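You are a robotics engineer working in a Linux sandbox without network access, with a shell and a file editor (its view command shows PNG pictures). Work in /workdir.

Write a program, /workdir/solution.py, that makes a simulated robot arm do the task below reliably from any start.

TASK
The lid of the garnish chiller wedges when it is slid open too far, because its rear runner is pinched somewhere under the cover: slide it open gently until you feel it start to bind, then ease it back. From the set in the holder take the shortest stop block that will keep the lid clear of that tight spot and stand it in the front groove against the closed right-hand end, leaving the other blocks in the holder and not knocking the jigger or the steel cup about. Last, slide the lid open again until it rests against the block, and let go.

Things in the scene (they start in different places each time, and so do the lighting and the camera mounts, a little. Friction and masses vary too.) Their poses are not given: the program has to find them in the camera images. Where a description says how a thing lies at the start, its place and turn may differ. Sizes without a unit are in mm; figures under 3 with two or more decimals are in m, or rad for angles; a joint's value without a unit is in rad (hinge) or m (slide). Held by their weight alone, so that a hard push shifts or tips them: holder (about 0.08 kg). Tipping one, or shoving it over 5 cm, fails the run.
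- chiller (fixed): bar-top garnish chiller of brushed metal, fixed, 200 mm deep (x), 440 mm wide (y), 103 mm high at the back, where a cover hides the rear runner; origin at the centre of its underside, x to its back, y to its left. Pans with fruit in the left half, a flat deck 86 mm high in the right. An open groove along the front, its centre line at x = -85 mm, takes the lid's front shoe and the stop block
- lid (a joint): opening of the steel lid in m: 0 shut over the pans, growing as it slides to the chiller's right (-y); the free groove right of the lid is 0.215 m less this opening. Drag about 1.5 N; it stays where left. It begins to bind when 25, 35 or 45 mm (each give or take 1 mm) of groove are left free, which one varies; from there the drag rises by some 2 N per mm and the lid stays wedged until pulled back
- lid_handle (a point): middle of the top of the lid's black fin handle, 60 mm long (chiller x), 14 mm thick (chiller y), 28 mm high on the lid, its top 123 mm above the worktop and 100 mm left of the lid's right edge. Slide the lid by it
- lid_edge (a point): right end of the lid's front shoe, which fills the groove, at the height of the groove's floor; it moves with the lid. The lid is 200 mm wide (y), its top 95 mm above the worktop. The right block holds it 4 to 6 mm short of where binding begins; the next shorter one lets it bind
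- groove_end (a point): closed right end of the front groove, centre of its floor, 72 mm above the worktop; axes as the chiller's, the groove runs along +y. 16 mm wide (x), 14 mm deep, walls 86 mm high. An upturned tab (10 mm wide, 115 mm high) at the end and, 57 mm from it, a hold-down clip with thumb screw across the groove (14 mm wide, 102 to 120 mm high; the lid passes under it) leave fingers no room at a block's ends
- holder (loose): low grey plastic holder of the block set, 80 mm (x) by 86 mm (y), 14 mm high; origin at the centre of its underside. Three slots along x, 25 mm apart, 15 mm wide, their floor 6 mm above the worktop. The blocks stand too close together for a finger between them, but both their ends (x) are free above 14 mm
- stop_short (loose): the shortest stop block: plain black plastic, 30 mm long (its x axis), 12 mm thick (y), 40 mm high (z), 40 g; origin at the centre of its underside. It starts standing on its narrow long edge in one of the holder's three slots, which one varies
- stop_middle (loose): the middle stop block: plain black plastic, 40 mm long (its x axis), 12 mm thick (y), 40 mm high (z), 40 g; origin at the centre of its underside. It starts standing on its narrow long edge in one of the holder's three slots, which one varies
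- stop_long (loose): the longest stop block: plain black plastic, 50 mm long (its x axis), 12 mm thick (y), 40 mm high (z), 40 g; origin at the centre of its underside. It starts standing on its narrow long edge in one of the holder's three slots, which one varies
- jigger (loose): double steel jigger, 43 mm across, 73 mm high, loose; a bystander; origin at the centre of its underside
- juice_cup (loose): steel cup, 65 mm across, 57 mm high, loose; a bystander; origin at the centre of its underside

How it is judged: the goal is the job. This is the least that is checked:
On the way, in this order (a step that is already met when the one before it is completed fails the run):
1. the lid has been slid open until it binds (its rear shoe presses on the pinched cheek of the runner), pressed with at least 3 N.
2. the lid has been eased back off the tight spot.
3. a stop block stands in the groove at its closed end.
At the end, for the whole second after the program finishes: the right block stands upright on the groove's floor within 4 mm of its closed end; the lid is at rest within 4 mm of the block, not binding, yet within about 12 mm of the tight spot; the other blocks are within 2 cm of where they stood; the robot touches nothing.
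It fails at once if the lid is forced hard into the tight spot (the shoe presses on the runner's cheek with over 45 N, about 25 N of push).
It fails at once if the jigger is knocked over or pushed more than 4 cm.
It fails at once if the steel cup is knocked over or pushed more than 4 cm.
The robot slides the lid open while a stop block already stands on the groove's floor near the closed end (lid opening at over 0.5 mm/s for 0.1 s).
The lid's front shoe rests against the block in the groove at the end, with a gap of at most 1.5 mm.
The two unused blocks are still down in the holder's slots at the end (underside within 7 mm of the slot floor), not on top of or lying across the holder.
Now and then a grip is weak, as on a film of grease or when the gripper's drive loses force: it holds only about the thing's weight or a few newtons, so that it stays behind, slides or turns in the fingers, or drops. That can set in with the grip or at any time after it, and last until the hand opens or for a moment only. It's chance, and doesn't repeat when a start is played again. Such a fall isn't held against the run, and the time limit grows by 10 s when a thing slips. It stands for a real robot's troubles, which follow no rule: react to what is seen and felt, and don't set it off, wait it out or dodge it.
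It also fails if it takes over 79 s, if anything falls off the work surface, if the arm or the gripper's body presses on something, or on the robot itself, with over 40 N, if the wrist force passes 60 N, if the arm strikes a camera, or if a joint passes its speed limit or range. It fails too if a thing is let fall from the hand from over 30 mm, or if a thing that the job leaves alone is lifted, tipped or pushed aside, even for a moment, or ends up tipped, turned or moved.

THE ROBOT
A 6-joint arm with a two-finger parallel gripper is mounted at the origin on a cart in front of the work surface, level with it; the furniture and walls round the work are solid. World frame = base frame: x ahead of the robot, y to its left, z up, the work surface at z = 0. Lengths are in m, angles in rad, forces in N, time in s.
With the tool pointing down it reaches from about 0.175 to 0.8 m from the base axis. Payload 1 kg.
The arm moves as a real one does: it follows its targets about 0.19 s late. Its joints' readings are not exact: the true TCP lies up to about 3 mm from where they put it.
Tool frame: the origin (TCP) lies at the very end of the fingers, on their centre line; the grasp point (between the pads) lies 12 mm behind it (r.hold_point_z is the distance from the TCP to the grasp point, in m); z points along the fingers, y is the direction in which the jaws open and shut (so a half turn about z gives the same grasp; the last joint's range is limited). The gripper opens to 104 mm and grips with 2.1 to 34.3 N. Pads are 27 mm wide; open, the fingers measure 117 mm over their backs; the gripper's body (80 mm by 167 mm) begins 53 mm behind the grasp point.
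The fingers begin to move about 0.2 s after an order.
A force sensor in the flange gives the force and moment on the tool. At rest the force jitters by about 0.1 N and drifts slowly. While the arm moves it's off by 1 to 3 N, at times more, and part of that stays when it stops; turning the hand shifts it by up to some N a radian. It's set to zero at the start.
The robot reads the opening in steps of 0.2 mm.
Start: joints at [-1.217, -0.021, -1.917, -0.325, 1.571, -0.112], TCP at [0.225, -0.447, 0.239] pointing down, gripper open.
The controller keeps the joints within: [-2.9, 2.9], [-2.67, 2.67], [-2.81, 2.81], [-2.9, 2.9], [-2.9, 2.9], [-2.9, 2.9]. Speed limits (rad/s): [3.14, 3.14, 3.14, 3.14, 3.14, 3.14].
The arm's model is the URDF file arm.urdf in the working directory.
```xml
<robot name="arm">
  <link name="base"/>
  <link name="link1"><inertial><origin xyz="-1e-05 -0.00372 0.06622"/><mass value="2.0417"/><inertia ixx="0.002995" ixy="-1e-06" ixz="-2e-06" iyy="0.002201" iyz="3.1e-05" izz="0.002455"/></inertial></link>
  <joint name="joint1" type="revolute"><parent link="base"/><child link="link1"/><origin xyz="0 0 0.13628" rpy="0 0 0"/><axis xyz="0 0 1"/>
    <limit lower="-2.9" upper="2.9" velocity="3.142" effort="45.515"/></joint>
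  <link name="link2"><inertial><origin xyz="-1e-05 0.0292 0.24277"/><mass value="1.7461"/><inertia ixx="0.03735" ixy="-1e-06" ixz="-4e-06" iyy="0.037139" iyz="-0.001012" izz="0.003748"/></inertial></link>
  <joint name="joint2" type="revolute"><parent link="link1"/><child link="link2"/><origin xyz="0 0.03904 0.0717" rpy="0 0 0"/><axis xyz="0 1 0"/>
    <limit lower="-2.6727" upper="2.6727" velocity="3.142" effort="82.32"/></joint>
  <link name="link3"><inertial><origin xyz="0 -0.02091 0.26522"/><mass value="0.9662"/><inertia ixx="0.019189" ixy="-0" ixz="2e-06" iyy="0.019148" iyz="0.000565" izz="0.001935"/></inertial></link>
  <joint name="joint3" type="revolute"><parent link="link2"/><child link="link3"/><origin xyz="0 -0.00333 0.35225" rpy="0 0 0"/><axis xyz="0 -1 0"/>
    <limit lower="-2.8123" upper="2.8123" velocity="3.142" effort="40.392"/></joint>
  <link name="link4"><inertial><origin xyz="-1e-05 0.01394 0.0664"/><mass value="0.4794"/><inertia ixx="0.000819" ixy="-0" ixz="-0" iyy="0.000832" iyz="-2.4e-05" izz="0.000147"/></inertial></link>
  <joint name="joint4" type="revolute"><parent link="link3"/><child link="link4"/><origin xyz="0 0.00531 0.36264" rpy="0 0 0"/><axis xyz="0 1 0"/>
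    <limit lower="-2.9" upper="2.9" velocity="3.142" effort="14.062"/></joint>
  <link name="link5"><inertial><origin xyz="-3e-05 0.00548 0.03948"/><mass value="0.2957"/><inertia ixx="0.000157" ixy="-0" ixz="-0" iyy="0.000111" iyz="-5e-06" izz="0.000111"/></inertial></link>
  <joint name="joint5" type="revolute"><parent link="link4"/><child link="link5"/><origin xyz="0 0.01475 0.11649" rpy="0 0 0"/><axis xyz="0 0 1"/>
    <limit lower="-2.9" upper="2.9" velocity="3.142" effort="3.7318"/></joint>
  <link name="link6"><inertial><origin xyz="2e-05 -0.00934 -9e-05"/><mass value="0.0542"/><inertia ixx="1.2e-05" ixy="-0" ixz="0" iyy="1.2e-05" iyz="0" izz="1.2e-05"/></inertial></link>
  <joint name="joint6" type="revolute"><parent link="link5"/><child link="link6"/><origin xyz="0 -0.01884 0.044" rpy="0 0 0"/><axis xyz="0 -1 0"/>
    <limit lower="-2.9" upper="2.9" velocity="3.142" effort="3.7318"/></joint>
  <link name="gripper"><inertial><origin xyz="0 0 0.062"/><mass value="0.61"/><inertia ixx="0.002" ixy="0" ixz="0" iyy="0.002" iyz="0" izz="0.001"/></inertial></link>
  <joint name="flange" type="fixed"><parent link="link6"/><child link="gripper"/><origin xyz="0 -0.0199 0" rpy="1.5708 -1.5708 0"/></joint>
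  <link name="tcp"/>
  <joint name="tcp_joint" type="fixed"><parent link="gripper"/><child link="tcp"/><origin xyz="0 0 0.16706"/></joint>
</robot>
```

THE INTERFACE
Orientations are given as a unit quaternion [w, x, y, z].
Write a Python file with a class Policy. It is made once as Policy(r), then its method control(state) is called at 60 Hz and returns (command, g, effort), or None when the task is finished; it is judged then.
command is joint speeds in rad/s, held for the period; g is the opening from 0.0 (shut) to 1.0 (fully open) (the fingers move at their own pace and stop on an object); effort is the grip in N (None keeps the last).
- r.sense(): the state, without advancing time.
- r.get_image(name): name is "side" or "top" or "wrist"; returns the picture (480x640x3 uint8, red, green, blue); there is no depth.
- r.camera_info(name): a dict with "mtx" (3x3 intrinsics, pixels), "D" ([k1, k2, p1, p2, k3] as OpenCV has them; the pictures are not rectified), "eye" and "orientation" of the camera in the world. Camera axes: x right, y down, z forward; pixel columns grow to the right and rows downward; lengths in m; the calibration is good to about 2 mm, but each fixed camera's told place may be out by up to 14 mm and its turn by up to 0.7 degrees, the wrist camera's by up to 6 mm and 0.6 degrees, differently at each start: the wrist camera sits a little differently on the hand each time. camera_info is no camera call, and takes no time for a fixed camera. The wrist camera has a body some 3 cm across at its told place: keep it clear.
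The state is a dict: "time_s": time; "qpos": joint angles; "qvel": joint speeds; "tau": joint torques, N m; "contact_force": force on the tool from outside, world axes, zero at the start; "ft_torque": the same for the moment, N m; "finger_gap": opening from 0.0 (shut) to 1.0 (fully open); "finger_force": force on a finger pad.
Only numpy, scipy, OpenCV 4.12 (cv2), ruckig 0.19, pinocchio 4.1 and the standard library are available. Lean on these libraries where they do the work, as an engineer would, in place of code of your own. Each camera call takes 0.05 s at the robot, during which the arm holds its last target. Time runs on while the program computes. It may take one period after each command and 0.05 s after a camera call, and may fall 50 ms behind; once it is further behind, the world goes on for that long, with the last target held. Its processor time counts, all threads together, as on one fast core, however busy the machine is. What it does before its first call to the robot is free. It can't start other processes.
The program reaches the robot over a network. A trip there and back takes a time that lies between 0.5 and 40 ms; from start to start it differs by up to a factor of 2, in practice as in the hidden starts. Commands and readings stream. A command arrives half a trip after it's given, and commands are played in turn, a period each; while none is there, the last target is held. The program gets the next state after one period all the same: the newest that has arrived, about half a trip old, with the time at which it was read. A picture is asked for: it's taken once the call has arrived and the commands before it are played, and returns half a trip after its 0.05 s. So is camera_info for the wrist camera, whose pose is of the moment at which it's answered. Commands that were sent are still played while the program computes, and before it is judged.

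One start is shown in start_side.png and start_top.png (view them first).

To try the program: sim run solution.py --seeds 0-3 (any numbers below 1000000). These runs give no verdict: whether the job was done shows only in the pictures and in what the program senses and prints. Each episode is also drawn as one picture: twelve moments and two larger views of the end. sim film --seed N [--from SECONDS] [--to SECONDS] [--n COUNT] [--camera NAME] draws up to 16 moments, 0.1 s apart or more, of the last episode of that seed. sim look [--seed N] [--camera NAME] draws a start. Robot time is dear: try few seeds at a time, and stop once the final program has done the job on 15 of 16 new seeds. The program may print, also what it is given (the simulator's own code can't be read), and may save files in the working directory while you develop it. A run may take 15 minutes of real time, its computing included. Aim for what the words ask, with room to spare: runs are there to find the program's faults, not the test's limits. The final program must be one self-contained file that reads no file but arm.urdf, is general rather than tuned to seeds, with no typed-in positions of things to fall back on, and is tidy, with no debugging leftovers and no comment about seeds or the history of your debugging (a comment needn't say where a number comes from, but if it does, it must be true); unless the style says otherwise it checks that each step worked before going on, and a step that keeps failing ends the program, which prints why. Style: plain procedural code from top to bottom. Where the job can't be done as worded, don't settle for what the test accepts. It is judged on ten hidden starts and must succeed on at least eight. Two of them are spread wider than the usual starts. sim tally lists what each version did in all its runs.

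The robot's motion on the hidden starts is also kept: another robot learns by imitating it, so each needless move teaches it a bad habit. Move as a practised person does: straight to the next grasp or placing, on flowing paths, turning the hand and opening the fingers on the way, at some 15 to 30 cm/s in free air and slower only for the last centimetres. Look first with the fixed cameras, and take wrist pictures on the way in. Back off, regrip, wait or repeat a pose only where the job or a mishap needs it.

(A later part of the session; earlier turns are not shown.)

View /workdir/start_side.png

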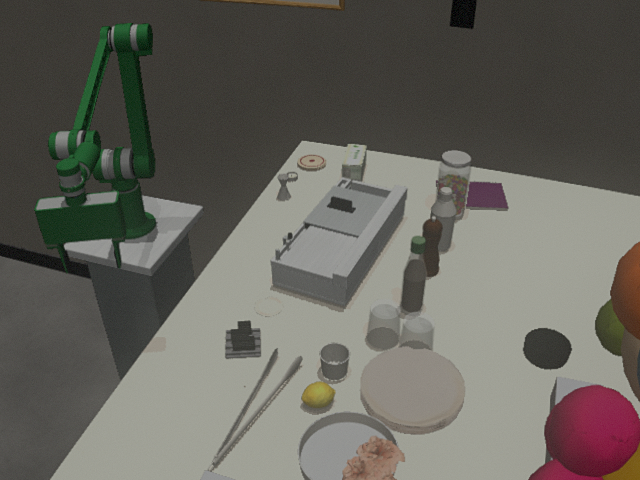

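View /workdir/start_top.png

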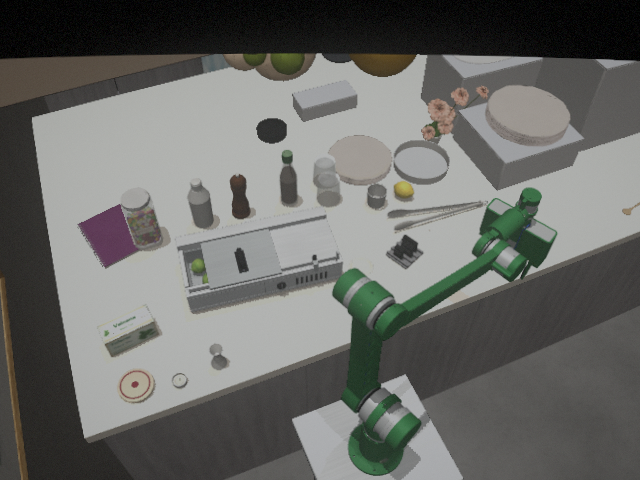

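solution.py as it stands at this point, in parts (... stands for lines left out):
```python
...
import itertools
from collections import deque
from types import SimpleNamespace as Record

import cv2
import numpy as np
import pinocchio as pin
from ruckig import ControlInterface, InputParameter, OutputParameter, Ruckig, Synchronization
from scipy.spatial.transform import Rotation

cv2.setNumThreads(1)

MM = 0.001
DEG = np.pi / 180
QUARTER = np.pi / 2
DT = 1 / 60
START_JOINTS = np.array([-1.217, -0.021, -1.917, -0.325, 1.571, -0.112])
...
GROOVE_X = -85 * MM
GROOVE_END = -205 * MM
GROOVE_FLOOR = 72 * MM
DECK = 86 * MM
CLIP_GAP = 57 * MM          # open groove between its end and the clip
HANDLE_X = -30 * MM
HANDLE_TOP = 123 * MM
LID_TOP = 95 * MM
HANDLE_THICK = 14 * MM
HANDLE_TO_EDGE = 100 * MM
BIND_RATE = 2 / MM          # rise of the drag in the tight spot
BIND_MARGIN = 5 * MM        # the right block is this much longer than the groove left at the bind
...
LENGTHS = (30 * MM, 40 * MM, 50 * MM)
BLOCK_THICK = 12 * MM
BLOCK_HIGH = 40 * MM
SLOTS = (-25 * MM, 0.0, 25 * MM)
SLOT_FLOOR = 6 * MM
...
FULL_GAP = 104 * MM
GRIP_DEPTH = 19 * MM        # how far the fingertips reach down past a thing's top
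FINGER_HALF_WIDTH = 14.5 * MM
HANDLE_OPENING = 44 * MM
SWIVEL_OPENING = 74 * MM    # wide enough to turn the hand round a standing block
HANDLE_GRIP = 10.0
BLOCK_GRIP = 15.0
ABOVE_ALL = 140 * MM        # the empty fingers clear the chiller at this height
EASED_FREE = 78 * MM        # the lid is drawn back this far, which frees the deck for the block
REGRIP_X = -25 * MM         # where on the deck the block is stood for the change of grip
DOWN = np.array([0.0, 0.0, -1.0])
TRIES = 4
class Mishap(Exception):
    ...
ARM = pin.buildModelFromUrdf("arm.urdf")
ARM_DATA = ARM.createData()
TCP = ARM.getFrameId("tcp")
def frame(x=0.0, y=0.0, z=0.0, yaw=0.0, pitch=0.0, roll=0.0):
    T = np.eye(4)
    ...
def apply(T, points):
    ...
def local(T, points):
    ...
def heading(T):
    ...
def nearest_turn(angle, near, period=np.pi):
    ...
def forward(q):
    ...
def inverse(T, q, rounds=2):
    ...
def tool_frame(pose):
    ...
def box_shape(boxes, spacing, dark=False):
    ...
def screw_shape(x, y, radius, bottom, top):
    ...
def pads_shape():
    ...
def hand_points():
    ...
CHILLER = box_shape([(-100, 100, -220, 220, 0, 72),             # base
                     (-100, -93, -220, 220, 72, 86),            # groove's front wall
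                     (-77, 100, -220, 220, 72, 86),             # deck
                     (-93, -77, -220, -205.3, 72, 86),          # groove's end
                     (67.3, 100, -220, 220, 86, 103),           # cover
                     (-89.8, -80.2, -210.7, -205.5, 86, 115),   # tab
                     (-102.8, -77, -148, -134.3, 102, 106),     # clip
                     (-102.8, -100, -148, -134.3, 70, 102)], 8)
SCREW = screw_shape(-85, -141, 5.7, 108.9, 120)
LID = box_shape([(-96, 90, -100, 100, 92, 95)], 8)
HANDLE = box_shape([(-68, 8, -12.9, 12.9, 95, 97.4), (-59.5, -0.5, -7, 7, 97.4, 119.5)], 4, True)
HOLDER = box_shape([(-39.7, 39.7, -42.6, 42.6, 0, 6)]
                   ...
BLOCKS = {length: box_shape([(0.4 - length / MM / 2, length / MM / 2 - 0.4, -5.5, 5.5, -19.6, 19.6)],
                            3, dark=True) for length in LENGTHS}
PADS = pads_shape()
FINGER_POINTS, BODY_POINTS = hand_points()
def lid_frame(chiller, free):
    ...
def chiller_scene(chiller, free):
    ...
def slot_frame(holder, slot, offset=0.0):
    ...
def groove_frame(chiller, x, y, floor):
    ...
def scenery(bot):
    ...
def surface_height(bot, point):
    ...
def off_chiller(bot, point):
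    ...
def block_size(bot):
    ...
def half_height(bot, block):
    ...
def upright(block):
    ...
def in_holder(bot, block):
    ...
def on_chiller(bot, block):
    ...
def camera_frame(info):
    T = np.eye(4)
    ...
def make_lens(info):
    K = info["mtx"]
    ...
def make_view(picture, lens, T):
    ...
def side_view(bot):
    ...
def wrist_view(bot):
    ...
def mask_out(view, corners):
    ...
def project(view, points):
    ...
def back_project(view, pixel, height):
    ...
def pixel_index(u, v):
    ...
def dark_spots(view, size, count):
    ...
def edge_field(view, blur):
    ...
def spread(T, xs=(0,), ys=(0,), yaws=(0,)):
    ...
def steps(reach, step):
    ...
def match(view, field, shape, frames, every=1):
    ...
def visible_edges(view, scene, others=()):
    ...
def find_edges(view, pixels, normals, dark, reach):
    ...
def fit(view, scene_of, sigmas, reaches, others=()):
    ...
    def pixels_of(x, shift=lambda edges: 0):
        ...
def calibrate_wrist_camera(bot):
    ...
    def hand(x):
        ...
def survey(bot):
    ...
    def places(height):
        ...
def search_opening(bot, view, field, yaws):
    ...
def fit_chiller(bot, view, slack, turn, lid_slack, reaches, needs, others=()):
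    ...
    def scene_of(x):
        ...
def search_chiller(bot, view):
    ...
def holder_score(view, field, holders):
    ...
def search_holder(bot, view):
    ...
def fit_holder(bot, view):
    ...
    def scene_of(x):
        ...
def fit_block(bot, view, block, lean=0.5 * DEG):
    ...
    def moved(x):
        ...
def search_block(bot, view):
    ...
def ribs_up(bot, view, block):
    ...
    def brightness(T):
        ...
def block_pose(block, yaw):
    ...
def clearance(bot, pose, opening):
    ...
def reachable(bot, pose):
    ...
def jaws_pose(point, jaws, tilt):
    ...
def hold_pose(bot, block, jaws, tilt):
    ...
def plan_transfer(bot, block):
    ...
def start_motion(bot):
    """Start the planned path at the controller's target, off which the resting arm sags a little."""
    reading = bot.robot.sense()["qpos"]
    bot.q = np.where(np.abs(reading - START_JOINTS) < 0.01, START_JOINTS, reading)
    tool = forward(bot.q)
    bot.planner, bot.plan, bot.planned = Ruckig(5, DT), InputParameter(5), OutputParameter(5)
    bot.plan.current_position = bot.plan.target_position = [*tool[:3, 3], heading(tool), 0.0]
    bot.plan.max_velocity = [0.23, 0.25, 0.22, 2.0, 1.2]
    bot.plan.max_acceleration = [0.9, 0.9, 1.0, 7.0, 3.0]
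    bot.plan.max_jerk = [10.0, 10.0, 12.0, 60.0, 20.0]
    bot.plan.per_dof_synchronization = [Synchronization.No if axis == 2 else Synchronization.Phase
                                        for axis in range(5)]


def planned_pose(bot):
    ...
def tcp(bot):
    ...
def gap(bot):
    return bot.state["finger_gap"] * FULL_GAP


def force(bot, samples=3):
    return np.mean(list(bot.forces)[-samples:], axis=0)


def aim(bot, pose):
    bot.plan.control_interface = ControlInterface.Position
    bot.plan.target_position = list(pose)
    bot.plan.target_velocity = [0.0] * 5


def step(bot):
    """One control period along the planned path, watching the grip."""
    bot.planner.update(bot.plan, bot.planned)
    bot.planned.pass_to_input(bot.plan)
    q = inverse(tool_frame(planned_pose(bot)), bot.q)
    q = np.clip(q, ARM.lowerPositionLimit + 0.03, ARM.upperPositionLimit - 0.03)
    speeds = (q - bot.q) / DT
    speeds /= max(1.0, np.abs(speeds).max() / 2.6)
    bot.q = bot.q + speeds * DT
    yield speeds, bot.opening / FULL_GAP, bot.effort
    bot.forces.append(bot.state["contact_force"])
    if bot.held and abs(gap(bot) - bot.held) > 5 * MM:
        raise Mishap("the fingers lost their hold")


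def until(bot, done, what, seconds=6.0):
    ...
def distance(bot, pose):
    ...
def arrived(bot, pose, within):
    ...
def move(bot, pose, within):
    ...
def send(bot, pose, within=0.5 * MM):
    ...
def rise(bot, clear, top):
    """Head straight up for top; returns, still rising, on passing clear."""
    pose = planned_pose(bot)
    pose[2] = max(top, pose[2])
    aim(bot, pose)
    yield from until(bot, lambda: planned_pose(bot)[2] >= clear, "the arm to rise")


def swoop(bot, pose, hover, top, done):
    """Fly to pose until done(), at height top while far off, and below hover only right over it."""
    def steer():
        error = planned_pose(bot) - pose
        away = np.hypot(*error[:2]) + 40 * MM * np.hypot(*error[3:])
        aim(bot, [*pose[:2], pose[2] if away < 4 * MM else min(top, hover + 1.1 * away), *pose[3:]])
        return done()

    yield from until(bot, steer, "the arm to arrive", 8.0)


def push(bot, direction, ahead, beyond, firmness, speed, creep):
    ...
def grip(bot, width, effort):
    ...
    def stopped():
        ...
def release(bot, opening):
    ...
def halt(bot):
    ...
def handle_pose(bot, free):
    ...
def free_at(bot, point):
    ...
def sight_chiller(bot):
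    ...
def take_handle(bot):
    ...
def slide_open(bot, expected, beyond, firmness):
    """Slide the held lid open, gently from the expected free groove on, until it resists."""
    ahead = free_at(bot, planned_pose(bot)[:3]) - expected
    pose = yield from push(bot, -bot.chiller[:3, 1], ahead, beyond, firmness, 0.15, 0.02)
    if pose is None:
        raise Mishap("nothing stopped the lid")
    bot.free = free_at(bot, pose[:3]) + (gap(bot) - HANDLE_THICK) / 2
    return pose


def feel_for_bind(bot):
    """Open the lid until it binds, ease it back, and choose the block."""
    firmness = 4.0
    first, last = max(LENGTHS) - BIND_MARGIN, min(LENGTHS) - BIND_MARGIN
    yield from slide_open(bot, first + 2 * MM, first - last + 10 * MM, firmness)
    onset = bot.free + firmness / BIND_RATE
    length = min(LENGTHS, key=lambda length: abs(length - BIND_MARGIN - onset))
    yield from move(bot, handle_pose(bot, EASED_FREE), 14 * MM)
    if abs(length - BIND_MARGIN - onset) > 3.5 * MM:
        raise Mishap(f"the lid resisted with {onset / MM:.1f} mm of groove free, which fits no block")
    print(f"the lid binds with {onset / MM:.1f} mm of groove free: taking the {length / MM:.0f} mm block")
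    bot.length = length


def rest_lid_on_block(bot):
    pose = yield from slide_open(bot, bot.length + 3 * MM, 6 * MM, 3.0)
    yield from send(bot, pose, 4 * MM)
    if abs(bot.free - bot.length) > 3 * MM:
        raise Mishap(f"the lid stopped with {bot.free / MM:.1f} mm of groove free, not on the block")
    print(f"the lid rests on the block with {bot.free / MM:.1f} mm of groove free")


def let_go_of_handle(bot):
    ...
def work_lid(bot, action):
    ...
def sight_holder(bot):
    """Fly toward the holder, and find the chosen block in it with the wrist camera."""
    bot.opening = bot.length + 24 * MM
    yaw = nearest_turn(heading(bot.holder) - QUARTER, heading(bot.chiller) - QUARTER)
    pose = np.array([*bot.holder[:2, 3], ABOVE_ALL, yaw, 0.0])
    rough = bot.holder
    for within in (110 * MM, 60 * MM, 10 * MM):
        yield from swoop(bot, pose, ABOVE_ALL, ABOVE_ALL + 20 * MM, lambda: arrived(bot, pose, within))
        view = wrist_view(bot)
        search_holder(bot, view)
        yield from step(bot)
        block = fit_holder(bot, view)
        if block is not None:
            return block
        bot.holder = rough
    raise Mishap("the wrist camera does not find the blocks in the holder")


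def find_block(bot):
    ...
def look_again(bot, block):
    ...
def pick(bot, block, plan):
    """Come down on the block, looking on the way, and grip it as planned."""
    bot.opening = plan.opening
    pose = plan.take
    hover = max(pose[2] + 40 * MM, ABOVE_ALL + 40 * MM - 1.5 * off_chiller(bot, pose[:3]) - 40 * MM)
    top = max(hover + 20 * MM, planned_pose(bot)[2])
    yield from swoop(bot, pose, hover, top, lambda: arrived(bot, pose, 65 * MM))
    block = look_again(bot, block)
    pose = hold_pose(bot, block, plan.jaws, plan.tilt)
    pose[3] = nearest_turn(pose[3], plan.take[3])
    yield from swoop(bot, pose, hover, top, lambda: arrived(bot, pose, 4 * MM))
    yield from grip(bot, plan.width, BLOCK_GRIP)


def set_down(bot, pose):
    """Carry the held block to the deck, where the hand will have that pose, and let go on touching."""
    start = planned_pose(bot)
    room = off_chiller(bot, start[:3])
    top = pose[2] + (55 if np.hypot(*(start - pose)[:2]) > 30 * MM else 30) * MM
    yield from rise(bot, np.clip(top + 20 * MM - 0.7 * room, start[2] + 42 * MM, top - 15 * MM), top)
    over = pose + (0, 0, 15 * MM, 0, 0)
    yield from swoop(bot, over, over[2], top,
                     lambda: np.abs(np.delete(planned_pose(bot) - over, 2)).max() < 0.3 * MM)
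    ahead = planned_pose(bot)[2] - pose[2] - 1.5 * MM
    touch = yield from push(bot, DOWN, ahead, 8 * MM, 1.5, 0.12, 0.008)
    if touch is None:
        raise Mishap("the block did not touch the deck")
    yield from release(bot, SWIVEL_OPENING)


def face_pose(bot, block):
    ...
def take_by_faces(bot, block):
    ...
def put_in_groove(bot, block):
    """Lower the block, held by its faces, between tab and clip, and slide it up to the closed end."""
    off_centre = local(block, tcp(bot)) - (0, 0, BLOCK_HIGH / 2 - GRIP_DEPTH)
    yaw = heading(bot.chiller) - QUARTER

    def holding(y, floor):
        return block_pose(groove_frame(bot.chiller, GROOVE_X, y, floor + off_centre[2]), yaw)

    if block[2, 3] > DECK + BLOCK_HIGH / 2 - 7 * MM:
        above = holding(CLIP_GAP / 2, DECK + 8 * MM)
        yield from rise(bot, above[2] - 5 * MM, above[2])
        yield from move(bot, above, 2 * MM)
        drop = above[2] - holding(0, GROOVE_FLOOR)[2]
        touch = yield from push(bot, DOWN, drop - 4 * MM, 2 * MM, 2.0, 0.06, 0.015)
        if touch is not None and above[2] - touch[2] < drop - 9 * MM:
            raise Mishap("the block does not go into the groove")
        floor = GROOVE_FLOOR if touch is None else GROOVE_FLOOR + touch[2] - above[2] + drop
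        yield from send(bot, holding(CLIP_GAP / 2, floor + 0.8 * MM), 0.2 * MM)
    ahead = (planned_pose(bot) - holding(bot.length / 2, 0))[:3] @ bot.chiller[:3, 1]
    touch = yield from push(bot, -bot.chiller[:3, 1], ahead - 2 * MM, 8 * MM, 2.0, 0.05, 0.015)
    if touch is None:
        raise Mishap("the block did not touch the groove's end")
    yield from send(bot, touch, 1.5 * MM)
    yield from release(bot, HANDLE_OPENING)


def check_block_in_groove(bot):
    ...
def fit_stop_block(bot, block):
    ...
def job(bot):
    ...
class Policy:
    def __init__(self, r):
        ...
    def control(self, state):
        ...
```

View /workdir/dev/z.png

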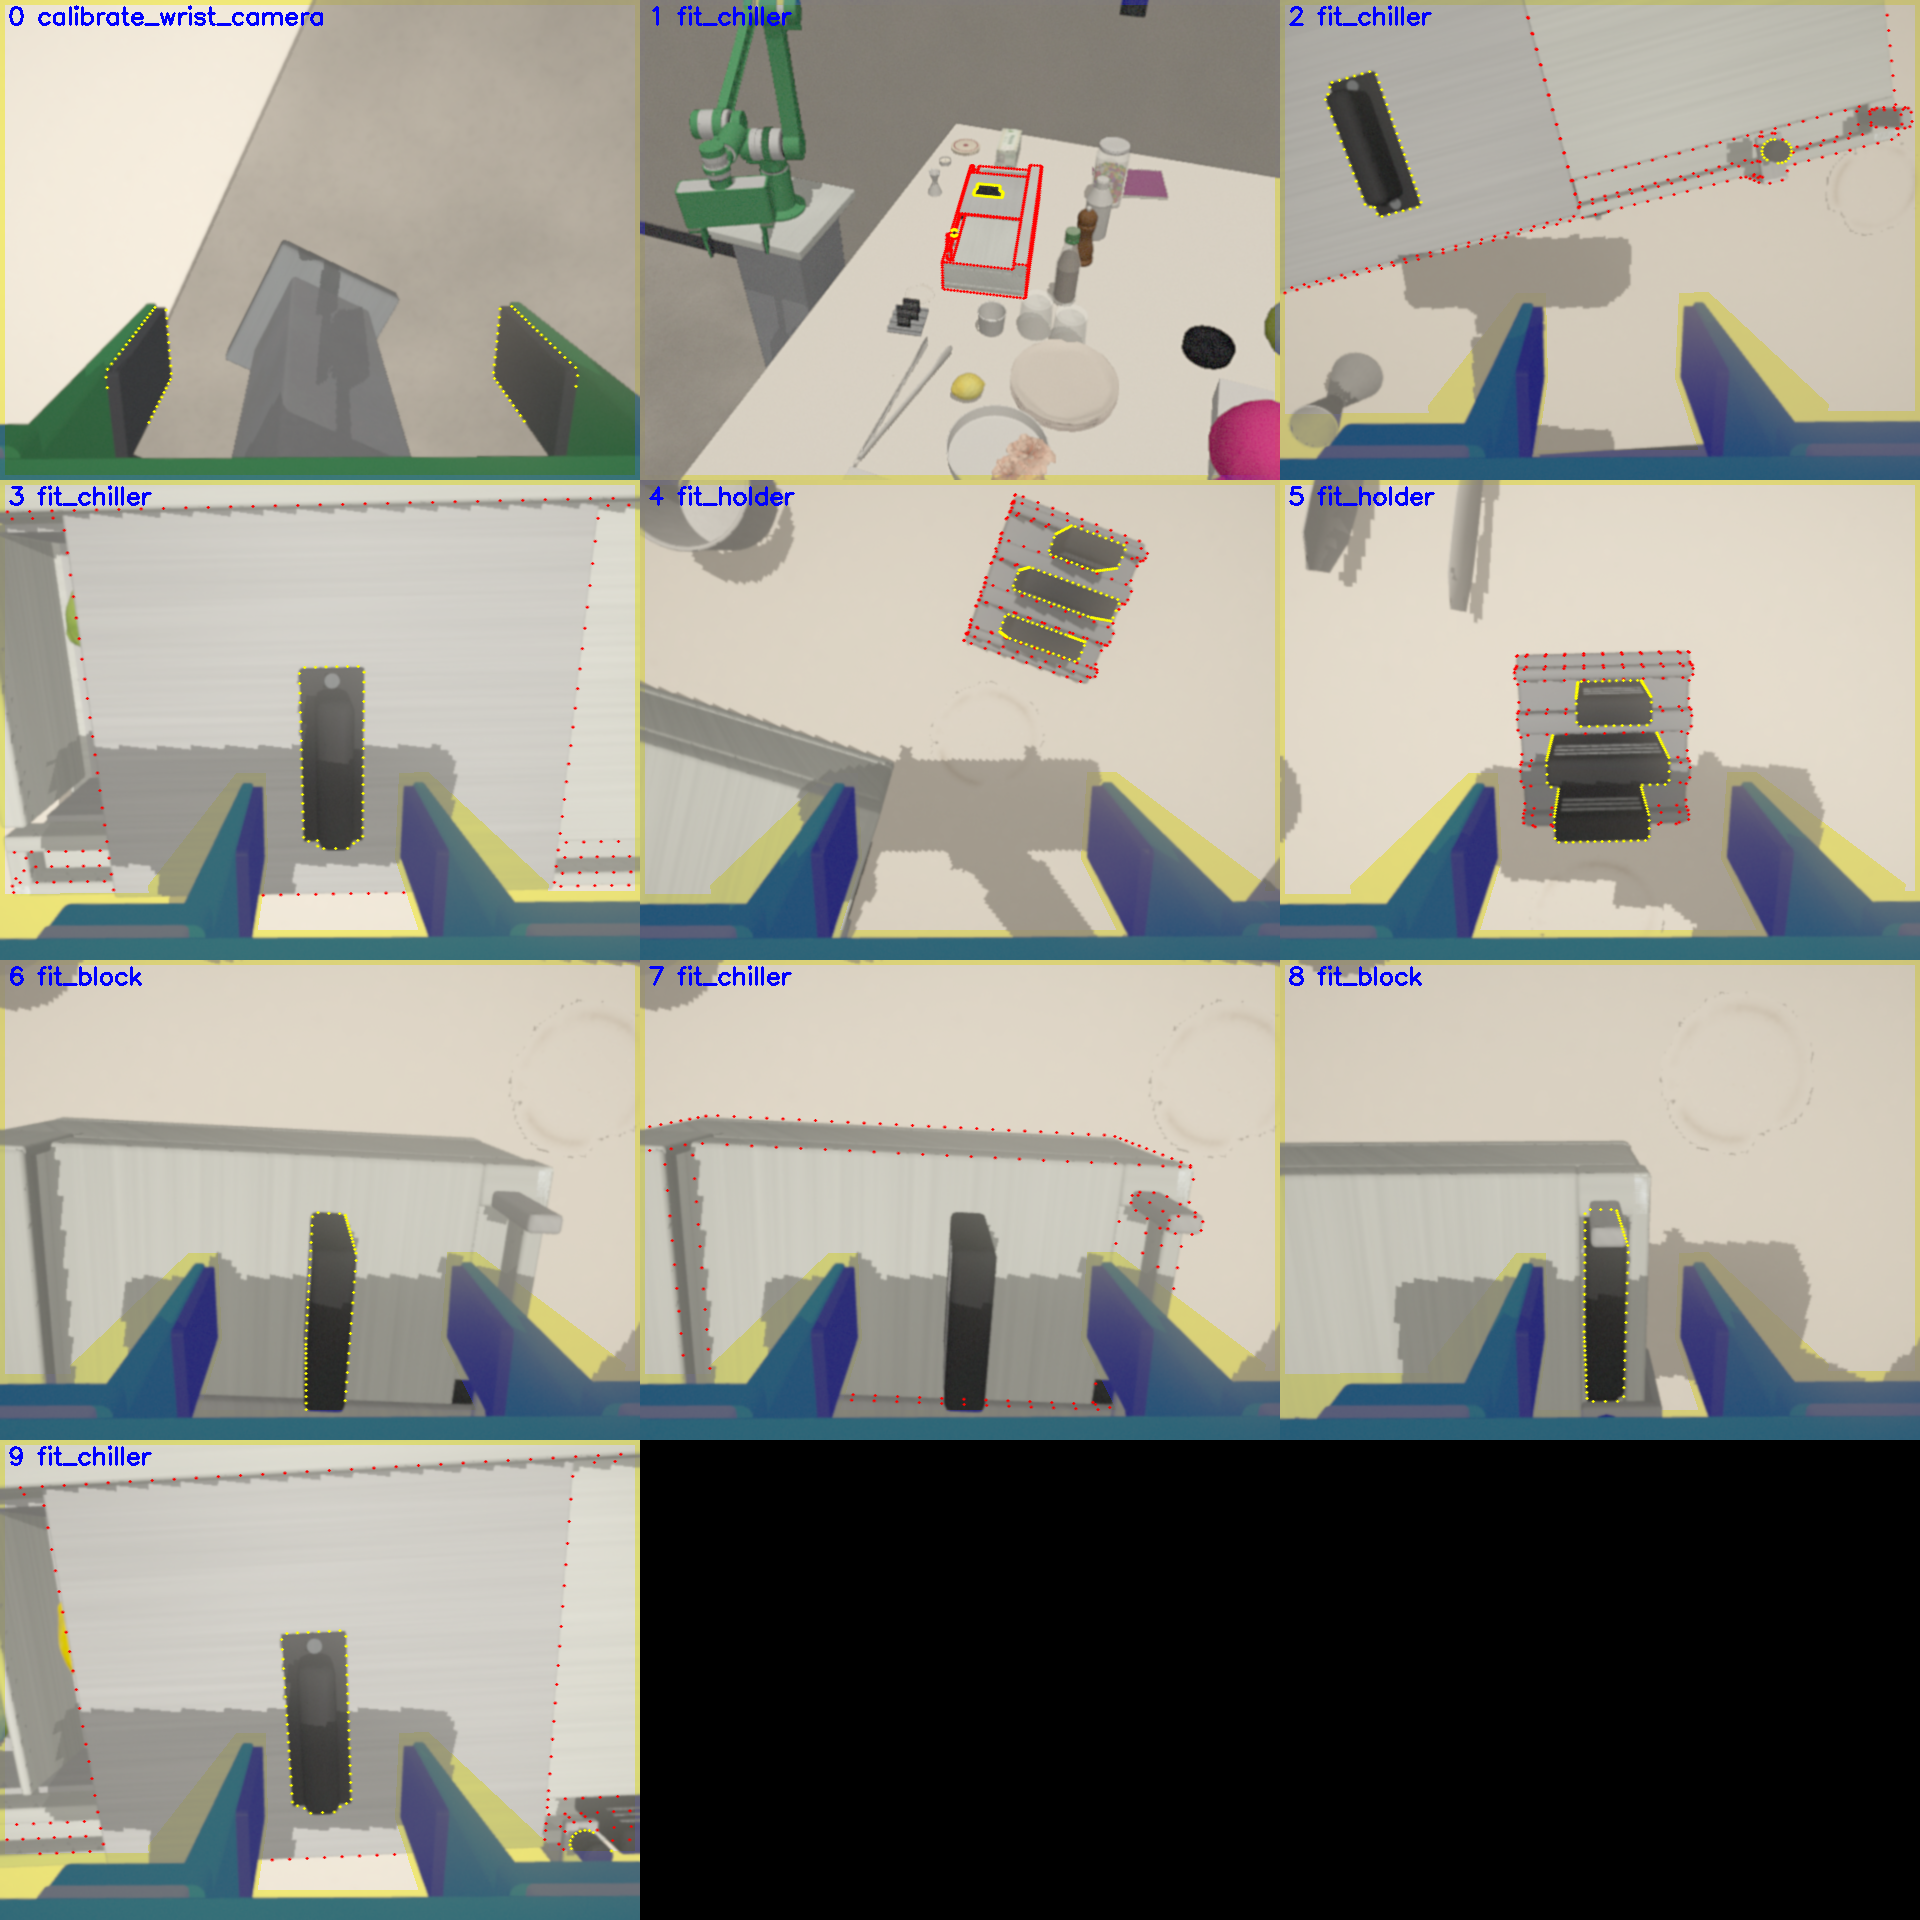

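```bash
cd /workdir; python3 dev/an.py -1 8.3 13.4 6; echo;python3 dev/an.py -1 15.8 18.7 4; echo; python3 dev/an.py -1 20.3 22.2 5
```

```text
  8.36 [-124.5 -257.6  160.9] ref [-145.3 -306.7  160.1] F [-0.2  0.9 -0.1] gap 74.1 0.0 swoop
  8.53 [-140.6 -294.6  161. ] ref [-152.6 -326.4  158.9] F [-1.1  0.2 -0.4] gap 74.1 0.0 swoop
  8.62 [-146.1 -309.4  160.7] ref [-155.3 -338.   149.7] F [-0.3  0.9  0.2] gap 74.1 0.0 swoop
  8.72 [-151.1 -324.3  157.2] ref [-156.3 -341.6  131.1] F [-1.1 -0.3  0.4] gap 74.1 0.0 swoop
  8.82 [-154.3 -335.4  147.1] ref [-156.9 -342.9  109.2] F [-1.7 -1.6  0.7] gap 74.1 0.0 swoop
  8.93 [-155.2 -341.2  131.1] ref [-157.5 -344.3   88.2] F [-3.  -0.1  0.2] gap 74.1 0.0 swoop
  9.03 [-156.2 -343.9  111. ] ref [-157.8 -345.    68.1] F [-2.2 -1.4  0.1] gap 74.1 0.0 swoop
  9.12 [-156.7 -345.7   90.9] ref [-158.  -345.6   46.7] F [-2.4  0.   1.5] gap 74.1 0.0 swoop
  9.29 [-157.6 -346.7   61. ] ref [-157.6 -345.7   31.5] F [-1.4  0.6  0.7] gap 74.1 0.0 swoop
  9.39 [-157.4 -347.2   47.4] ref [-157.1 -345.6   26. ] F [-2.5 -0.5 -0.2] gap 74.1 0.0 swoop
  9.49 [-157.5 -347.    36.1] ref [-156.9 -345.5   25.9] F [-2.   0.  -0.4] gap 74.1 0.0 swoop
  9.59 [-157.5 -346.9   30.3] ref [-156.9 -345.5   25.9] F [-1.9 -0.1  0.9] gap 74.1 0.0 swoop
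  9.69 [-157.2 -346.7   27.9] ref [-156.9 -345.5   25.9] F [-1.2 -0.4  0.9] gap 74.1 0.0 grip
  9.79 [-157.  -346.4   26.9] ref [-156.9 -345.5   25.9] F [-1.9 -0.8  1.2] gap 74.1 0.0 grip
  9.89 [-156.8 -346.1   26.5] ref [-156.9 -345.5   25.9] F [-1.7 -0.8  0.9] gap 66.1 0.0 grip
  9.99 [-156.8 -346.    26.3] ref [-156.9 -345.5   25.9] F [-2.7 -0.5  1.1] gap 50.1 15.0 grip
 10.09 [-156.8 -346.    26.3] ref [-156.9 -345.5   27.8] F [-2.5 -0.3  1.5] gap 50.1 15.0 rise
 10.19 [-156.8 -345.9   26.3] ref [-156.9 -345.5   38.7] F [-1.7 -1.1  1.1] gap 50.1 15.0 rise
 10.29 [-157.6 -344.6   28.7] ref [-156.9 -345.5   58.5] F [-0.6 -1.5 -0.8] gap 50.1 15.0 rise
 10.39 [-158.  -343.7   39.7] ref [-156.9 -345.5   80.5] F [-1.6 -0.6 -1.3] gap 50.1 15.0 rise
 10.49 [-157.6 -344.    57.6] ref [-156.7 -345.2  102.5] F [-0.9 -1.3 -1.3] gap 50.1 15.0 swoop
 10.59 [-157.2 -344.3   78.1] ref [-153.2 -340.7  124.5] F [-0.7 -0.7 -1.1] gap 50.1 15.0 swoop
 10.69 [-155.9 -343.1   99.5] ref [-144.  -328.9  145.5] F [-2.3 -2.  -0.6] gap 50.1 15.0 swoop
 10.79 [-151.1 -337.4  121. ] ref [-129.4 -310.2  158.6] F [-2.2  0.7 -0.5] gap 50.1 15.0 swoop
 10.89 [-141.3 -325.7  139.8] ref [-112.8 -289.   162.2] F [-1.3 -0.3 -0.5] gap 50.1 15.0 swoop
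 10.99 [-127.8 -308.7  151.8] ref [ -96.2 -267.6  162.2] F [ 0.2 -1.6  1. ] gap 50.1 15.0 swoop
 11.09 [-112.6 -288.8  156.9] ref [ -79.6 -246.3  162.2] F [-0.4 -0.9  0.8] gap 50.1 15.0 swoop
 11.19 [ -96.5 -268.   160.3] ref [ -62.9 -225.   162.2] F [1.1 2.3 1.3] gap 50.1 15.0 swoop
 11.29 [ -80.1 -246.9  161.5] ref [ -46.7 -204.2  162.2] F [2.6 3.9 0.4] gap 50.1 15.0 swoop
 11.39 [ -63.7 -225.7  161.7] ref [ -34.4 -188.   161.6] F [ 3.8  2.9 -1.9] gap 50.1 15.0 swoop
 11.49 [ -47.8 -204.   161.8] ref [ -29.8 -179.3  154.1] F [ 3.6  4.5 -1. ] gap 50.1 15.0 swoop
 11.59 [ -37.1 -188.2  159.1] ref [ -28.1 -177.7  139.7] F [2.2 6.9 0.3] gap 50.1 15.0 swoop
 11.69 [ -30.8 -179.9  151.6] ref [ -26.7 -177.3  126.6] F [ 3.   7.1 -0.5] gap 50.1 15.0 swoop
 11.79 [ -27.3 -176.5  140.6] ref [ -25.4 -176.9  122.3] F [4.4 7.5 0.3] gap 50.1 15.0 push
 11.89 [ -26.2 -175.6  130.2] ref [ -25.2 -176.5  121.6] F [3.7 7.9 0.7] gap 50.1 15.0 push
 11.99 [ -25.3 -175.9  125.2] ref [ -25.2 -176.4  116. ] F [4.1 6.3 0.4] gap 50.1 15.0 push
 12.09 [ -24.7 -176.2  121.4] ref [ -25.1 -176.3  112.1] F [ 4.3  7.1 -0. ] gap 50.1 15.0 push
 12.19 [ -24.9 -176.2  116.6] ref [ -25.1 -176.3  110.4] F [3.4 7.8 0.7] gap 50.1 15.0 push
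 12.29 [ -24.9 -176.3  113.1] ref [ -25.1 -176.3  109.2] F [3.9 7.3 0.7] gap 50.1 15.0 push
 12.39 [ -24.9 -176.3  111.1] ref [ -25.1 -176.3  108.4] F [4.  6.9 0.2] gap 50.1 15.0 push
 12.49 [ -24.9 -176.3  109.7] ref [ -25.1 -176.3  107.6] F [3.5 7.4 1. ] gap 50.1 15.0 push
 12.59 [ -24.9 -176.3  108.7] ref [ -25.1 -176.3  106.8] F [4.  8.  0.7] gap 50.1 15.0 push
 12.69 [ -24.9 -176.4  107.8] ref [ -25.1 -176.3  106. ] F [3.4 7.8 1.2] gap 50.1 15.0 push
 12.79 [ -24.9 -176.4  106.9] ref [ -25.1 -176.3  105.2] F [3.4 7.6 0.7] gap 50.1 15.0 push
 12.89 [ -24.8 -176.4  106.3] ref [ -25.1 -176.3  104.4] F [3.7 7.3 0.7] gap 50.1 15.0 push
 12.99 [ -24.5 -176.5  106.2] ref [ -25.3 -176.5  104.2] F [2.3 8.3 4.3] gap 50.1 15.0 release
 13.09 [ -24.3 -176.6  106.2] ref [ -25.5 -176.9  106.2] F [1.6 8.9 5. ] gap 50.1 15.0 release
 13.19 [ -24.7 -176.5  105.6] ref [ -25.6 -177.   106.2] F [3.4 7.5 0.6] gap 54.7 0.0 move
 13.29 [ -25.3 -176.4  105. ] ref [ -25.6 -177.   107.2] F [3.8 7.6 0.9] gap 71.0 0.0 move
 13.39 [ -25.7 -176.3  104.7] ref [ -25.5 -177.   107.2] F [3.8 7.6 0.5] gap 73.7 0.0 move

 15.85 [ -78.7 -178.2  115.5] ref [ -84.5 -176.2  114.4] F [-1.7 -0.3  0.3] gap 12.0 15.0 move
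 15.92 [ -81.3 -177.7  115.2] ref [ -84.5 -176.2  114.4] F [-1.1 -0.2 -0.2] gap 12.0 15.0 move
 15.98 [ -82.8 -177.4  115. ] ref [ -84.5 -176.2  114.4] F [-1.5 -0.7  0. ] gap 12.0 15.0 move
 16.05 [ -83.5 -177.   114.8] ref [ -84.5 -176.2  114.1] F [-1.5 -0.6 -0.1] gap 12.0 15.0 push
 16.12 [ -83.9 -176.8  114.7] ref [ -84.5 -176.2  111.6] F [-1.6 -0.8 -0.2] gap 12.0 15.0 push
 16.18 [ -84.  -176.7  114.4] ref [ -84.5 -176.2  107.6] F [-1.5 -0.4  0.1] gap 12.0 15.0 push
 16.25 [ -83.9 -176.8  114.1] ref [ -84.5 -176.2  104. ] F [-1.6 -0.6  0.2] gap 12.0 15.0 push
 16.32 [ -83.8 -176.7  112. ] ref [ -84.5 -176.2  101.4] F [-1.  -0.1  0.7] gap 12.0 15.0 push
 16.38 [ -84.1 -176.6  108.6] ref [ -84.5 -176.2   99.4] F [-1.4 -0.6  0.4] gap 12.0 15.0 push
 16.45 [ -84.3 -176.4  105.4] ref [ -84.5 -176.2   97.9] F [-1.4 -0.4  0.2] gap 12.0 15.0 push
 16.52 [ -84.4 -176.4  102.6] ref [ -84.5 -176.2   96.8] F [-2.3 -0.5  0. ] gap 12.0 15.0 push
 16.58 [ -84.4 -176.4  100.4] ref [ -84.5 -176.2   95.8] F [-1.8 -0.5  0. ] gap 12.0 15.0 push
 16.65 [ -84.4 -176.4   98.7] ref [ -84.5 -176.2   94.8] F [-1.6 -0.4  0.5] gap 12.0 15.0 push
 16.72 [ -84.4 -176.4   97.4] ref [ -84.5 -176.2   93.8] F [-1.8 -0.1  0.5] gap 12.0 15.0 push
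 16.78 [ -84.3 -176.4   96.2] ref [ -84.5 -176.2   92.8] F [-2.  -0.4  0.2] gap 12.0 15.0 push
 16.85 [ -84.3 -176.4   95. ] ref [ -84.5 -176.2   91.8] F [-1.7 -0.5  0.2] gap 12.0 15.0 push
 16.92 [ -84.3 -176.4   94. ] ref [ -84.5 -176.2   90.9] F [-1.4 -0.7  0.6] gap 12.0 15.0 send
 16.98 [ -84.4 -176.4   92.9] ref [ -84.5 -176.2   91.5] F [-2.  -0.7  0.8] gap 12.0 15.0 send
 17.05 [ -83.9 -176.5   92.9] ref [ -84.5 -176.2   93. ] F [-2.4 -0.2  3. ] gap 12.0 15.0 send
 17.12 [ -83.8 -176.6   92.9] ref [ -84.5 -176.7   93.2] F [-2.7 -0.1  3.3] gap 12.0 15.0 push
 17.18 [ -83.8 -176.6   92.9] ref [ -84.6 -177.9   93.2] F [-2.8 -0.   3.5] gap 12.0 15.0 push
 17.25 [ -83.9 -176.6   92.9] ref [ -84.6 -178.9   93.2] F [-1.3 -0.7  3.5] gap 12.0 15.0 push
 17.32 [ -83.9 -176.6   92.9] ref [ -84.6 -179.9   93.2] F [-0.8 -0.7  2.8] gap 12.0 15.0 push
 17.38 [ -83.9 -176.6   92.9] ref [ -84.6 -180.9   93.2] F [-1.  -0.2  1.9] gap 12.0 15.0 push
 17.45 [ -83.8 -176.6   92.9] ref [ -84.6 -181.9   93.2] F [-2.4  0.3  3.7] gap 12.0 15.0 push
 17.52 [ -83.6 -176.8   93. ] ref [ -84.6 -182.9   93.2] F [-2.7  1.1  3.5] gap 12.0 15.0 push
 17.58 [ -83.5 -177.8   93. ] ref [ -84.6 -183.9   93.2] F [-1.   1.8  1.9] gap 12.0 15.0 push
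 17.65 [ -83.8 -179.7   93. ] ref [ -84.6 -184.9   93.2] F [-1.4  1.   0.9] gap 12.0 15.0 push
 17.72 [ -83.9 -180.1   92.9] ref [ -84.8 -185.4   93. ] F [-5.   6.   5.9] gap 12.0 15.0 send
 17.78 [ -83.8 -180.2   92.9] ref [ -84.7 -183.6   93. ] F [-6.9  8.2  8.3] gap 12.0 15.0 send
 17.85 [ -83.8 -180.2   92.9] ref [ -84.5 -181.    93. ] F [-7.2  8.3  8.6] gap 12.0 15.0 release
 17.92 [ -83.8 -180.2   92.9] ref [ -84.5 -180.1   93. ] F [-6.9  8.   8.3] gap 12.0 15.0 release
 17.98 [ -83.8 -180.2   92.9] ref [ -84.5 -180.1   93. ] F [-6.1  5.6  6.3] gap 12.0 15.0 release
 18.05 [ -83.8 -180.2   92.9] ref [ -84.5 -180.1   93. ] F [-4.6  4.   4.7] gap 12.0 15.0 release
 18.12 [ -84.6 -182.1   92.9] ref [ -84.5 -180.1   93.1] F [-1.  -0.4  0.5] gap 19.8 0.0 rise
 18.18 [ -85.2 -183.    92.6] ref [ -84.5 -180.1   95. ] F [-1.4 -0.   0.9] gap 35.4 0.0 rise
 18.25 [ -85.6 -183.5   92.5] ref [ -84.5 -180.1  101.1] F [-1.3 -0.4  1. ] gap 41.9 0.0 rise
 18.32 [ -85.7 -182.5   93. ] ref [ -84.5 -180.1  111.6] F [-1.1 -0.3 -0.3] gap 43.4 0.0 rise
 18.38 [ -86.5 -181.4   95.6] ref [ -84.5 -180.1  125.2] F [-1.5 -0.2 -0.4] gap 43.8 0.0 rise
 18.51 [ -85.7 -181.4  110.5] ref [ -84.4 -179.9  138.5] F [-2.2 -0.5  0.5] gap 44.0 0.0 swoop
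 18.57 [ -85.5 -181.1  118.4] ref [ -83.7 -177.9  148.3] F [-2.3 -0.6 -0.5] gap 44.0 0.0 swoop
 18.64 [ -85.4 -180.8  127.4] ref [ -82.  -173.1  153.7] F [-1.6 -1.2  0.4] gap 44.0 0.0 swoop

 20.35 [-29.6 -31.5 104.8] ref [-30.  -31.5 104. ] F [3.8 7.1 0.5] gap 28.4 0.0 grip
 20.43 [-29.6 -31.5 104.6] ref [-30.  -31.5 104. ] F [2.7 7.5 1.5] gap 13.9 10.0 grip
 20.52 [-29.6 -31.6 104.6] ref [-30. -32. 104.] F [2.3 7.5 1.8] gap 13.9 10.0 push
 20.60 [-29.6 -31.5 104.6] ref [-30.  -36.7 104. ] F [1.5 7.9 2.8] gap 13.9 10.0 push
 20.68 [-29.6 -31.6 104.6] ref [-30.4 -44.8 104. ] F [-0.   9.6  5.4] gap 13.9 10.0 push
 20.77 [-29.6 -34.8 104.6] ref [-30.7 -50.7 104. ] F [2.1 9.6 5. ] gap 13.9 10.0 push
 20.85 [-29.6 -40.7 104.6] ref [-30.6 -52.8 104. ] F [2.8 9.1 3.9] gap 13.9 10.0 push
 20.93 [-29.6 -46.1 104.6] ref [-30.6 -54.5 104. ] F [4.5 8.6 3.4] gap 13.9 10.0 push
 21.02 [-29.6 -50.  104.6] ref [-30.6 -56.2 104. ] F [5.4 9.  3.5] gap 13.9 10.0 push
 21.10 [-29.6 -52.6 104.6] ref [-30.6 -57.8 104. ] F [6.1 9.1 3.1] gap 13.9 10.0 push
 21.18 [-29.6 -54.7 104.6] ref [-30.6 -59.5 104. ] F [6.6 9.1 2.1] gap 13.9 10.0 push
 21.27 [-29.6 -55.4 104.6] ref [-30.6 -61.2 104. ] F [ 5.6 12.3  4.3] gap 13.9 10.0 push
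 21.35 [-29.6 -55.4 104.5] ref [-30.8 -61.8 104. ] F [ 3.6 14.9  5.8] gap 14.1 10.0 send
 21.43 [-29.6 -55.4 104.5] ref [-30.4 -58.7 104. ] F [ 2.6 16.1  6.9] gap 14.1 10.0 send
 21.52 [-29.6 -55.4 104.5] ref [-30.  -55.7 104. ] F [ 2.8 16.   6.7] gap 14.1 10.0 let_go_of_handle
 21.60 [-29.6 -55.4 104.5] ref [-30.  -55.4 104. ] F [ 3.3 13.3  5.5] gap 14.1 10.0 let_go_of_handle
 21.68 [-30.1 -56.4 104.1] ref [-30.  -55.4 104. ] F [5.1 8.5 2.5] gap 16.0 1.1 rise
 21.77 [-31.3 -59.2 102.8] ref [-30.  -55.4 106. ] F [3.9 7.5 0.7] gap 33.7 0.0 rise
 21.85 [-31.4 -59.9 102.8] ref [-30.  -55.4 114.3] F [4.1 7.1 1.1] gap 42.3 0.0 rise
 21.93 [-32.4 -58.3 103.3] ref [-30.  -55.4 129. ] F [ 3.8  7.4 -1. ] gap 43.6 0.0 rise
 22.02 [-32.1 -57.3 110.5] ref [-30.  -55.4 144.9] F [ 3.2  7.4 -1.2] gap 44.0 0.0 move
 22.10 [-31.1 -56.9 123. ] ref [-30.  -55.4 155.8] F [ 4.2  7.9 -0.1] gap 44.0 0.0 move
 22.18 [-30.4 -56.7 136.4] ref [-30.  -55.4 159.8] F [ 3.9  7.8 -0.2] gap 44.0 0.0 move
```

```bash
cd /workdir; python3 - <<'E'
s=open('solution.py').read()
def rep(a,b,n=1):
    global s
    assert s.count(a)>=1,a
    s=s.replace(a,b)
rep("from ruckig import ControlInterface, InputParameter, OutputParameter, Ruckig, Synchronization","from ruckig import InputParameter, OutputParameter, Ruckig, RuckigError, Synchronization")
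rep("TRIES = 4\n","SPEEDS = np.array([0.23, 0.25, 0.22, 2.0, 1.2])     # in free air, for x, y, z, yaw and tilt\nTRIES = 4\n")
rep('''    bot.plan.current_position = bot.plan.target_position = [*tool[:3, 3], heading(tool), 0.0]
    bot.plan.max_velocity = [0.23, 0.25, 0.22, 2.0, 1.2]
''','''    bot.plan.current_position = [*tool[:3, 3], heading(tool), 0.0]
''')
rep('''    bot.plan.per_dof_synchronization = [Synchronization.No if axis == 2 else Synchronization.Phase
                                        for axis in range(5)]
''','''    aim(bot, planned_pose(bot))
''')
rep('''def aim(bot, pose):
    bot.plan.control_interface = ControlInterface.Position
    bot.plan.target_position = list(pose)
    bot.plan.target_velocity = [0.0] * 5
''','''def aim(bot, pose, speeds=SPEEDS):
    """Set where the path leads; the height is planned apart from the rest, which moves in step."""
    bot.plan.target_position = list(pose)
    bot.plan.max_velocity = list(speeds)
    bot.plan.per_dof_synchronization = [Synchronization.No if axis == 2 else Synchronization.Phase
                                        for axis in range(5)]
''')
rep('''    bot.planner.update(bot.plan, bot.planned)
''','''    try:
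        bot.planner.update(bot.plan, bot.planned)
    except RuckigError:
        bot.plan.per_dof_synchronization = [Synchronization.No] * 5
        bot.planner.update(bot.plan, bot.planned)
''')
a=s.index("def push(");b=s.index("def grip(")
s=s[:a]+'''def push(bot, goal, direction, beyond, firmness, speed, creep):
    """Move along direction, slowing to a creep at goal and on by beyond, until the resistance rises.

    The force sensor drifts, so the rise is taken against what it read a few mm earlier.
    Returns the pose at which it had risen by firmness, or None if it didn't.
    """
    def pose_at(past):
        return goal + np.append(past * direction, (0, 0))

    slowed = np.array([0, 0, 1, 0, 0] if direction[2] < -0.5 else [1, 1, 0, 0, 0])
    trail = [(-np.inf, -force(bot, 6) @ direction)]
    deadline = bot.state["time_s"] + 12
    while not arrived(bot, pose_at(beyond), MM) and bot.state["time_s"] < deadline:
        left = (goal - planned_pose(bot))[:3] @ direction - 0.05 * bot.plan.current_velocity[:3] @ direction
        aim(bot, pose_at(beyond), np.where(slowed, np.clip(creep + 5 * left, creep, speed), SPEEDS))
        yield from step(bot)
        past, resistance = (tcp(bot) - goal[:3]) @ direction, -force(bot) @ direction
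        trail.append((past, resistance))
        before = np.median([then for place, then in trail if place < past - 3.5 * MM][-15:])
        if resistance - before > (firmness if past > -8 * MM else firmness + 4):
            aim(bot, pose_at(past))
            return pose_at(past)
    return None


'''.replace("0.05 * bot.plan.current_velocity[:3] @ direction","0.05 * direction @ bot.plan.current_velocity[:3]")+s[b:]
rep('''    ahead = free_at(bot, planned_pose(bot)[:3]) - expected
    pose = yield from push(bot, -bot.chiller[:3, 1], ahead, beyond, firmness, 0.15, 0.02)
''','''    pose = yield from push(bot, handle_pose(bot, expected), -bot.chiller[:3, 1], beyond, firmness, 0.15, 0.02)
''')
rep("first - last + 10 * MM","first - last + 24 * MM")
rep("bot.length + 3 * MM, 6 * MM, 3.0)","bot.length + 2 * MM, 18 * MM, 3.0)")
rep('''    over = pose + (0, 0, 15 * MM, 0, 0)
    yield from swoop(bot, over, over[2], top,
                     lambda: np.abs(np.delete(planned_pose(bot) - over, 2)).max() < 0.3 * MM)
    ahead = planned_pose(bot)[2] - pose[2] - 1.5 * MM
    touch = yield from push(bot, DOWN, ahead, 8 * MM, 1.5, 0.12, 0.008)
    if touch is None:
''','''    yield from swoop(bot, pose, pose[2] + 12 * MM, top, lambda: way_to_go(bot, pose) < 5 * MM)
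    if (yield from push(bot, pose, DOWN, 10 * MM, 1.5, 0.12, 0.01)) is None:
''')
rep('''        error = planned_pose(bot) - pose
        away = np.hypot(*error[:2]) + 40 * MM * np.hypot(*error[3:])
''','''        away = way_to_go(bot, pose)
''')
rep('''def swoop(''','''def way_to_go(bot, pose):
    """How far the path is from being right over a pose, turns included."""
    error = planned_pose(bot) - pose
    return np.hypot(*error[:2]) + 40 * MM * np.hypot(*error[3:])


def swoop(''')
a=s.index("        drop = above[2]");b=s.index("    if touch is None:\n        raise Mishap(\"the block did not touch the groove's end\")")
s=s[:a]+'''        low = holding(CLIP_GAP / 2, GROOVE_FLOOR + 1.2 * MM)
        touch = yield from push(bot, low, DOWN, 0.0, 2.0, 0.04, 0.04)
        if touch is not None:       # the block has slid in the fingers, or has met the groove's wall
            if touch[2] > low[2] + 8 * MM:
                raise Mishap("the block does not go into the groove")
            yield from move(bot, touch + (0, 0, 2 * MM, 0, 0), MM)
    end = holding(bot.length / 2 + MM, 0)
    end[2] = planned_pose(bot)[2]
    touch = yield from push(bot, end, -bot.chiller[:3, 1], 14 * MM, 2.0, 0.05, 0.012)
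'''+s[b:]
rep("for within in (110 * MM","for within in (95 * MM")
rep("ABOVE_ALL + 40 * MM - 1.5 * off_chiller(bot, pose[:3]) - 40 * MM)","ABOVE_ALL - max(0, off_chiller(bot, pose[:3]) - 45 * MM))")
open('solution.py','w').write(s)
E
python3 -c "import ruckig;print(ruckig.RuckigError)"; sim run dev/rec.py --seeds 2-7
```

```text
seed 2: ran (23.93 s, 0.17 s of it while the program computed)
  peaks (forces smoothed over 0.04 s; joint_speed as a share of its limit): {'wrist_N': 11.09, 'joint_speed': 0.63}
  printed:
    the lid binds with 41.8 mm of groove free: taking the 50 mm block
    the lid rests on the block with 48.9 mm of groove free
    done
    rec r_1006901
seed 3: ran (25.4 s, 0.14 s of it while the program computed)
  peaks (forces smoothed over 0.04 s; joint_speed as a share of its limit): {'wrist_N': 11.39, 'joint_speed': 0.64}
  printed:
    the lid binds with 34.5 mm of groove free: taking the 40 mm block
    the lid rests on the block with 39.4 mm of groove free
    done
    rec r_981238
seed 4: ran (23.07 s, 0.17 s of it while the program computed)
  peaks (forces smoothed over 0.04 s; joint_speed as a share of its limit): {'wrist_N': 15.16, 'joint_speed': 0.64}
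  printed:
    the lid binds with 44.5 mm of groove free: taking the 50 mm block
    the lid rests on the block with 49.3 mm of groove free
    done
    rec r_988256
seed 5: ran (31.92 s, 0.38 s of it while the program computed)
  peaks (forces smoothed over 0.04 s; joint_speed as a share of its limit): {'wrist_N': 27.78, 'joint_speed': 0.63}
  printed:
    the lid binds with 24.5 mm of groove free: taking the 30 mm block
    trying the block again: the block does not go into the groove
    the lid rests on the block with 29.7 mm of groove free
    done
    rec r_1006163
seed 6: ran (25.17 s, 0.17 s of it while the program computed)
  peaks (forces smoothed over 0.04 s; joint_speed as a share of its limit): {'wrist_N': 12.26, 'joint_speed': 0.64}
  printed:
    the lid binds with 45.2 mm of groove free: taking the 50 mm block
    the lid rests on the block with 49.4 mm of groove free
    done
    rec r_981368
seed 7: ran (25.93 s, 0.17 s of it while the program computed)
  peaks (forces smoothed over 0.04 s; joint_speed as a share of its limit): {'wrist_N': 12.96, 'joint_speed': 0.64}
  printed:
    the lid binds with 24.4 mm of groove free: taking the 30 mm block
    the lid rests on the block with 30.1 mm of groove free
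    done
    rec r_981644
seed 2 drawn, picture: /workdir/pics/film_13_2.png
seed 3 drawn, picture: /workdir/pics/film_13_3.png
seed 4 drawn, picture: /workdir/pics/film_13_4.png
seed 5 drawn, picture: /workdir/pics/film_13_5.png
seed 6 drawn, picture: /workdir/pics/film_13_6.png
seed 7 drawn, picture: /workdir/pics/film_13_7.png
6 run
Traceback (most recent call last):
  File "<string>", line 1, in <module>
    import ruckig;print(ruckig.RuckigError)
    ^^^^^^^^^^^^^
ImportError: libstdc++.so.6: cannot open shared object file: No such file or directory
```

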